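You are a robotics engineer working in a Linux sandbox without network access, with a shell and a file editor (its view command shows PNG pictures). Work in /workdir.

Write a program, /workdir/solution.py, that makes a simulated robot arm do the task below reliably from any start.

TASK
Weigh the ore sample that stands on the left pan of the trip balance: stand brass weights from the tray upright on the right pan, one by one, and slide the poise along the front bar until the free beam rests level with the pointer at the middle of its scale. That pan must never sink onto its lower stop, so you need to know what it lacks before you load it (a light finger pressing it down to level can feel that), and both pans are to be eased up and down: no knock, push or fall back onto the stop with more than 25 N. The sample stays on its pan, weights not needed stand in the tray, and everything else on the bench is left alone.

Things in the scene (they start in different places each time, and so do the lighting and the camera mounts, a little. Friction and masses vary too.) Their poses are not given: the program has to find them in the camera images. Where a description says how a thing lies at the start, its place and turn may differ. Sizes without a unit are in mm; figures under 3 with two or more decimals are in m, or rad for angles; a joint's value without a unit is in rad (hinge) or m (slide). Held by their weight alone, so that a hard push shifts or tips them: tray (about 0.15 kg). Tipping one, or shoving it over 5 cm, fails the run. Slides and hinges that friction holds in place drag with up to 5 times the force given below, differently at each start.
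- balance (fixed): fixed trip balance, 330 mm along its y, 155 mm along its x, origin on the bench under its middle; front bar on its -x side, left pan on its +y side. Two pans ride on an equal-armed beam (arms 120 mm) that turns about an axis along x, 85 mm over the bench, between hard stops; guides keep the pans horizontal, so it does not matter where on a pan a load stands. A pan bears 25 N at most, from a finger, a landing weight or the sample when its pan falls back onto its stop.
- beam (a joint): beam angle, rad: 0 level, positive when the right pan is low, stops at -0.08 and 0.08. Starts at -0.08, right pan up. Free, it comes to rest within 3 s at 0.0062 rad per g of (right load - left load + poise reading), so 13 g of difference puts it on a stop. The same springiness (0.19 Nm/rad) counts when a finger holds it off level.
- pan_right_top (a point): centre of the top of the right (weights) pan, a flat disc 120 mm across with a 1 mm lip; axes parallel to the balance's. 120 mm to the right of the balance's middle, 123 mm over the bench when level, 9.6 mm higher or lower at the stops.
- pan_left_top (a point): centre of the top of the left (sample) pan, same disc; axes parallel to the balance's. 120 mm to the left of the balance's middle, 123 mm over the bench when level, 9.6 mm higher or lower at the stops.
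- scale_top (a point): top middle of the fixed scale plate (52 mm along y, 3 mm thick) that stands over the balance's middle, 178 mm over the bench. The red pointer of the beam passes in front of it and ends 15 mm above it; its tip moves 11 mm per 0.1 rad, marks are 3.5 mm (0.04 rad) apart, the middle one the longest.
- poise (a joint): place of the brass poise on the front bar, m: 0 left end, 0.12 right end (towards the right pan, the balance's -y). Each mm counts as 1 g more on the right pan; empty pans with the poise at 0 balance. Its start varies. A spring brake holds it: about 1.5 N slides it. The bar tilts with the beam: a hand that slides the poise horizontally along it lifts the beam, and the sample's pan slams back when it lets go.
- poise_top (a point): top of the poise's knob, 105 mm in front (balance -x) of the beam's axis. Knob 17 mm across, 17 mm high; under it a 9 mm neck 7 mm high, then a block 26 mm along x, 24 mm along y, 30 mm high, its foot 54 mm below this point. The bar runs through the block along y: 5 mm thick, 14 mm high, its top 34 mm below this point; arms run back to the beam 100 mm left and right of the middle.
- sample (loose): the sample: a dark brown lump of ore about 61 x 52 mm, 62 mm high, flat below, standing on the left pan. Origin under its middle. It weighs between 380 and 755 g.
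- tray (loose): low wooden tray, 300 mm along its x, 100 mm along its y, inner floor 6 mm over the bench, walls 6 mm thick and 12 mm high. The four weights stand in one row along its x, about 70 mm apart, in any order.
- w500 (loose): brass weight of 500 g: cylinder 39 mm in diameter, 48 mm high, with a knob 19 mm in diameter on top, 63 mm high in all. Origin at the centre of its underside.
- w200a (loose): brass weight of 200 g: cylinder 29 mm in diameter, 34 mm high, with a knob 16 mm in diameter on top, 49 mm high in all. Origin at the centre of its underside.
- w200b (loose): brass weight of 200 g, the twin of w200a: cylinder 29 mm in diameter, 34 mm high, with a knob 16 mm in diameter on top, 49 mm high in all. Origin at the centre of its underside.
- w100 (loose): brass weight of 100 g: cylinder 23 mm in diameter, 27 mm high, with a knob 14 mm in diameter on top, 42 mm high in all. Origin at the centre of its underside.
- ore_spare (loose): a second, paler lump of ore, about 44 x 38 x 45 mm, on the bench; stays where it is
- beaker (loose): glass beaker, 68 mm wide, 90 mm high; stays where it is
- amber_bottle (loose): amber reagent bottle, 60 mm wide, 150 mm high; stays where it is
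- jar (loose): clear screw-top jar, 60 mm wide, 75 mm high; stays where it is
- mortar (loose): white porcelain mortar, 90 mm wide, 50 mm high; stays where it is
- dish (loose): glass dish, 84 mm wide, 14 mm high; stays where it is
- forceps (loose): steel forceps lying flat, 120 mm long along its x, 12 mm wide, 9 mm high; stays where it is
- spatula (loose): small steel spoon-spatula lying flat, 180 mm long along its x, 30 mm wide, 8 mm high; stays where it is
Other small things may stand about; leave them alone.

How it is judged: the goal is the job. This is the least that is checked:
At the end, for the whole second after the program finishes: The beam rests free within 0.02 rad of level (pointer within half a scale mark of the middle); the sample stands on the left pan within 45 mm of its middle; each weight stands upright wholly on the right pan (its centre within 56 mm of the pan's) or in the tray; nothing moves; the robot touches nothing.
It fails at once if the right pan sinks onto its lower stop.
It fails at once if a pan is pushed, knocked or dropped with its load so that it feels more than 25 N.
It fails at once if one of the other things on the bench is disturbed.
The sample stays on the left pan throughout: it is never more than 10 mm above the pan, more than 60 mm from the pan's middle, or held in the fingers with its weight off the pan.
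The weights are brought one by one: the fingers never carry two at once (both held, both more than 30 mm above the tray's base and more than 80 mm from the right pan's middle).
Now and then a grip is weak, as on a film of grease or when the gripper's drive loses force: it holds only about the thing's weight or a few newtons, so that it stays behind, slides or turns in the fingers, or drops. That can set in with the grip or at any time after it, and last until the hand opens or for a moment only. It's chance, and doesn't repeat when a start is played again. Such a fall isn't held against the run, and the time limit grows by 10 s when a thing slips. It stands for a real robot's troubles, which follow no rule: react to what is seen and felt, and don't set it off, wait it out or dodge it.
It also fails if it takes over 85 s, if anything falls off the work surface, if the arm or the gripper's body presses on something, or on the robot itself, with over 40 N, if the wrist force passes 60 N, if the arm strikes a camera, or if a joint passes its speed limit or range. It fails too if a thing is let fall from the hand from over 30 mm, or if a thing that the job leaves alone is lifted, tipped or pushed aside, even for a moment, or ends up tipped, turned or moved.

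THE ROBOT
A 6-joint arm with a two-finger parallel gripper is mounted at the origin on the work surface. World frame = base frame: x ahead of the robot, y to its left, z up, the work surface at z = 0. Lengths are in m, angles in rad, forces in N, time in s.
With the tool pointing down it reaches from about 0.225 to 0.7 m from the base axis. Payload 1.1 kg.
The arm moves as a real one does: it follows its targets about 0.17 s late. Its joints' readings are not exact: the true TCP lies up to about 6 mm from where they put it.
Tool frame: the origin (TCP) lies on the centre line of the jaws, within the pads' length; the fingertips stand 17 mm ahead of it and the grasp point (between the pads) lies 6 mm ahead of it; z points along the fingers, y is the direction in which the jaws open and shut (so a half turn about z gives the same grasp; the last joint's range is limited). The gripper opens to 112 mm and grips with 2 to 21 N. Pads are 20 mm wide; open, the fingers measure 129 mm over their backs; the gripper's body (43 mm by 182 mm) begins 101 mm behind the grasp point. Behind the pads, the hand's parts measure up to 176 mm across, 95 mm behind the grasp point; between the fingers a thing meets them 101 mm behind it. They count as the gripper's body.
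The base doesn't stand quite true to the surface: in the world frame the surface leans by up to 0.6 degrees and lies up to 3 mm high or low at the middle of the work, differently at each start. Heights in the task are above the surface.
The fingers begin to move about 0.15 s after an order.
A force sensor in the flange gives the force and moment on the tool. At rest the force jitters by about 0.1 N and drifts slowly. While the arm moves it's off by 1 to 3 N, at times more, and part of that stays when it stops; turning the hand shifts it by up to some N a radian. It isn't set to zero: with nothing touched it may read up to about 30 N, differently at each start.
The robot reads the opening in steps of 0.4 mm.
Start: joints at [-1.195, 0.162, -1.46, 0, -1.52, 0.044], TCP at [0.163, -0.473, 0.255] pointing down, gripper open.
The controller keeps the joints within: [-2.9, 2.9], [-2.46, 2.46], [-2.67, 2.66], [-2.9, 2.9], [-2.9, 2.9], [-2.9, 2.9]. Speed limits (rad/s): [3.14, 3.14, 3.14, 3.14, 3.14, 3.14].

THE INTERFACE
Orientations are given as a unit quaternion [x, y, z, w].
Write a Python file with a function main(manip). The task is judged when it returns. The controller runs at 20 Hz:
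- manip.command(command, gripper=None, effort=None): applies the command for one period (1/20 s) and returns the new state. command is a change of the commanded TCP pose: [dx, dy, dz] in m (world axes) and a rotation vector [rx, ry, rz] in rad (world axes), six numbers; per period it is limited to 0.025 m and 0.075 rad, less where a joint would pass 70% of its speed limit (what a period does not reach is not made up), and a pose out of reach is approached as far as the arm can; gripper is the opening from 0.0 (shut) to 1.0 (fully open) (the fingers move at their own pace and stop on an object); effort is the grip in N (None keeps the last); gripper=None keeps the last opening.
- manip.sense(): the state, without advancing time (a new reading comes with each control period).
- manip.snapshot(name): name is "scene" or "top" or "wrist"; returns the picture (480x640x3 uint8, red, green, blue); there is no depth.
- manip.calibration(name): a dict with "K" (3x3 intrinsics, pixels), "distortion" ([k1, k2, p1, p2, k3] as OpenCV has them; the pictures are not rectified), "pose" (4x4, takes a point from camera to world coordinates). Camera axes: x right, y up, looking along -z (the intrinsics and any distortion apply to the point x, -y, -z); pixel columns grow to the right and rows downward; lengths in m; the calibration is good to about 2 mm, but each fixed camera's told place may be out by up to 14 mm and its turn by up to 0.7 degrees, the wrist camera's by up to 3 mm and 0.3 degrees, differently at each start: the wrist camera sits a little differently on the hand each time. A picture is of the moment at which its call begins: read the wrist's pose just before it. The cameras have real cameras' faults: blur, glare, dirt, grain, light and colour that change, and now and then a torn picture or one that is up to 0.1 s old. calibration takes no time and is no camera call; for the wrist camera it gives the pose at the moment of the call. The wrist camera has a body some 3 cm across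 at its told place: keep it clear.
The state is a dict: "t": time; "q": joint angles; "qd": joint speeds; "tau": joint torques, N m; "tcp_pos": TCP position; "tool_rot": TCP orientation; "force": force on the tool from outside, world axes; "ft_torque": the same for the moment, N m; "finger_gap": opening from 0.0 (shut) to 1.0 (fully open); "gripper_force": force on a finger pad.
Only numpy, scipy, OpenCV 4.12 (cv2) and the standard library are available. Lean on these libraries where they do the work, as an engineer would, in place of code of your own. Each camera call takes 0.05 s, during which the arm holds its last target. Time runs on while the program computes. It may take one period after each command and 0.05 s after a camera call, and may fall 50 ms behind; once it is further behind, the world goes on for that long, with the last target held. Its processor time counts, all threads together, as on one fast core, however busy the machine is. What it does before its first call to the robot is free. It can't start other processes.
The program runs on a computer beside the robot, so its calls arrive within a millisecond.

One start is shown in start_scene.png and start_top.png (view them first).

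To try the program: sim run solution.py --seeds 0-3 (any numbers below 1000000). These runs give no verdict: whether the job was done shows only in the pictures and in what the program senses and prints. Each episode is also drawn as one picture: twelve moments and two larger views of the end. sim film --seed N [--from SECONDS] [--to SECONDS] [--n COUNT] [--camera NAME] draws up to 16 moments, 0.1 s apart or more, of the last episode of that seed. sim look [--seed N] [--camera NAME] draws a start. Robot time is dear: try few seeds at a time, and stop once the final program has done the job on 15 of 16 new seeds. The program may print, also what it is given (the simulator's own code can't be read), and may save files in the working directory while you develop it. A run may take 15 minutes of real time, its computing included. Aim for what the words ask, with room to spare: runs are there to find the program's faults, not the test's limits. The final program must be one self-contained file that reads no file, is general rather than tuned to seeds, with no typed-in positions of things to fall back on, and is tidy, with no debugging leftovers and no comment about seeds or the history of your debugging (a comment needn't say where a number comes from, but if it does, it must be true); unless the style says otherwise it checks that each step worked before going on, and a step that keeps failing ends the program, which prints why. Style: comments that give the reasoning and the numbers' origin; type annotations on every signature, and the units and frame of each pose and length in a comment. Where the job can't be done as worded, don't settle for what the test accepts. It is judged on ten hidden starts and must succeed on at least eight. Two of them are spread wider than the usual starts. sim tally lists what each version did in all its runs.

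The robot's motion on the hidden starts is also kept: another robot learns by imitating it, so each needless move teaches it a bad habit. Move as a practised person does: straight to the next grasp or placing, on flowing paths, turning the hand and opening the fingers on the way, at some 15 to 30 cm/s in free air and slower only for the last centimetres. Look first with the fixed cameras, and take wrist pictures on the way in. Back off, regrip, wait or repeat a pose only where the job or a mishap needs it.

```bash
cd /workdir; ls -la; sim --help; nproc; python3 -V
```

View /workdir/start_scene.png

View /workdir/start_top.png

```text
total 772
drwxr-xr-x  3 agent agent   4096 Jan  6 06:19 .
drwxr-xr-x 23 root  root    4096 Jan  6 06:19 ..
drwxr-xr-x  2 agent agent   4096 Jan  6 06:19 pics
-rw-r--r--  1 agent agent 378345 Jan  1  1970 start_scene.png
-rw-r--r--  1 agent agent 395660 Jan  1  1970 start_top.png
usage: sim [-h] {run,look,film,tally} ...

positional arguments:
  {run,look,film,tally}

options:
  -h, --help            show this help message and exit
4
Python 3.13.15
```

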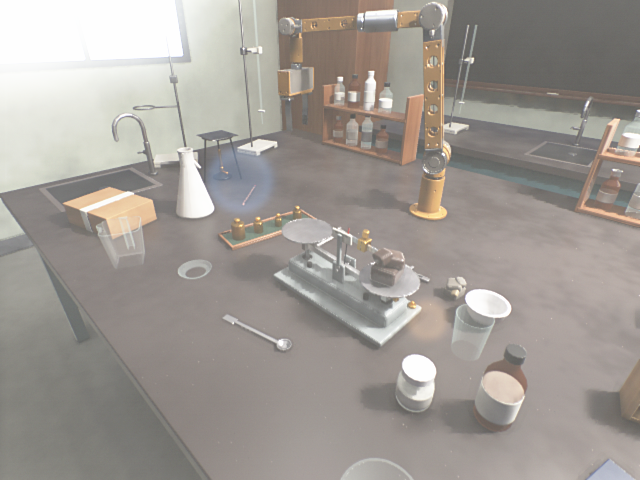

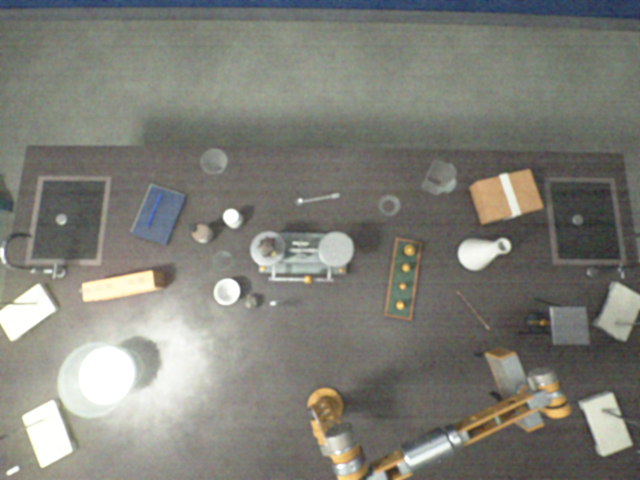

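```bash
cd /workdir; for c in run look film tally; do sim $c --help; done; ls pics; cat > probe.py <<'E'
import numpy as np, cv2, pickle
def main(m):
    np.set_printoptions(precision=4,suppress=True)
    s=m.sense(); print(s)
    for n in ("scene","top","wrist"):
        print(n,m.calibration(n))
        cv2.imwrite(f"p_{n}.png",m.snapshot(n)[...,::-1])
    print([a for a in dir(m)])
E
sim run probe.py --seeds 0
```

```text
usage: sim run [-h] [--seeds SEEDS] [--film] program

positional arguments:
  program

options:
  -h, --help     show this help message and exit
  --seeds SEEDS
  --film
usage: sim look [-h] [--seed SEED] [--camera CAMERA]

options:
  -h, --help       show this help message and exit
  --seed SEED
  --camera CAMERA
usage: sim film [-h] [--seed SEED] [--from START] [--to STOP] [--n N]
                [--camera CAMERA]

options:
  -h, --help       show this help message and exit
  --seed SEED
  --from START
  --to STOP
  --n N
  --camera CAMERA
usage: sim tally [-h] [program]

positional arguments:
  program

options:
  -h, --help  show this help message and exit
seed 0: ran (1.45 s)
  peaks (forces smoothed over 0.04 s; joint_speed as a share of its limit): {'wrist_N': 0.03, 'joint_speed': 0.0}
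  printed:
    {'t': 0.0, 'q': array([-1.1927,  0.1615, -1.4665,  0.0029, -1.5218,  0.0439]), 'qd': array([ 0.0005, -0.0006, -0.0008, -0.0006, -0.0036, -0.    ]), 'tau': array([  0.0299, -11.7073,   7.7311,  -0.4961,  -0.0119,   0.0255]), 'tcp_pos': array([ 0.1639, -0.4696,  0.2525]), 'tool_rot': array([ 0.8148, -0.5797, -0.0027, -0.0034]), 'force': array([ 2.6677,  4.3181, -7.1812]), 'ft_torque': array([ 0.1411, -0.021 ,  0.0412]), 'gripper_force': 0.0, 'finger_gap': 1.0010752688172042}
    scene {'K': array([[367.68,   0.  , 319.5 ],
           [  0.  , 367.68, 239.5 ],
           [  0.  ,   0.  ,   1.  ]]), 'distortion': array([0., 0., 0., 0., 0.]), 'pose': array([[-0.7128, -0.3613,  0.6012,  1.0718],
           [ 0.7011, -0.3897,  0.5971,  0.5242],
           [ 0.0186,  0.8471,  0.5311,  0.57  ],
           [ 0.    ,  0.    ,  0.    ,  1.    ]])}
    top {'K': array([[332.2857,   0.    , 324.6429],
           [  0.    , 332.2857, 240.9286],
           [  0.    ,   0.    ,   1.    ]]), 'distortion': array([-0.0238,  0.    ,  0.    ,  0.    ,  0.    ]), 'pose': array([[-0.013 ,  0.9826, -0.1851,  0.3746],
           [-0.9999, -0.0136, -0.002 ,  0.0042],
           [-0.0045,  0.185 ,  0.9827,  1.2521],
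           [ 0.    ,  0.    ,  0.    ,  1.    ]])}
    wrist {'K': array([[392.96,   0.  , 312.03],
           [  0.  , 391.87, 242.01],
           [  0.  ,   0.  ,   1.  ]]), 'distortion': array([-0.0515,  0.0546, -0.0006,  0.0004, -0.0178]), 'pose': array([[-0.9449,  0.3187,  0.0751,  0.205 ],
           [-0.3274, -0.918 , -0.2236, -0.5279],
           [-0.0023, -0.2359,  0.9718,  0.409 ],
           [ 0.    ,  0.    ,  0.    ,  1.    ]])}
    ['PlanningError', '__class__', '__delattr__', '__dict__', '__dir__', '__doc__', '__eq__', '__format__', '__ge__', '__getattribute__', '__getstate__', '__gt__', '__hash__', '__init__', '__init_subclass__', '__le__', '__lt__', '__module__', '__ne__', '__new__', '__reduce__', '__reduce_ex__', '__repr__', '__setattr__', '__sizeof__', '__str__', '__subclasshook__', '__weakref__', 'calibration', 'command', 'sense', 'snapshot']
1 run
```

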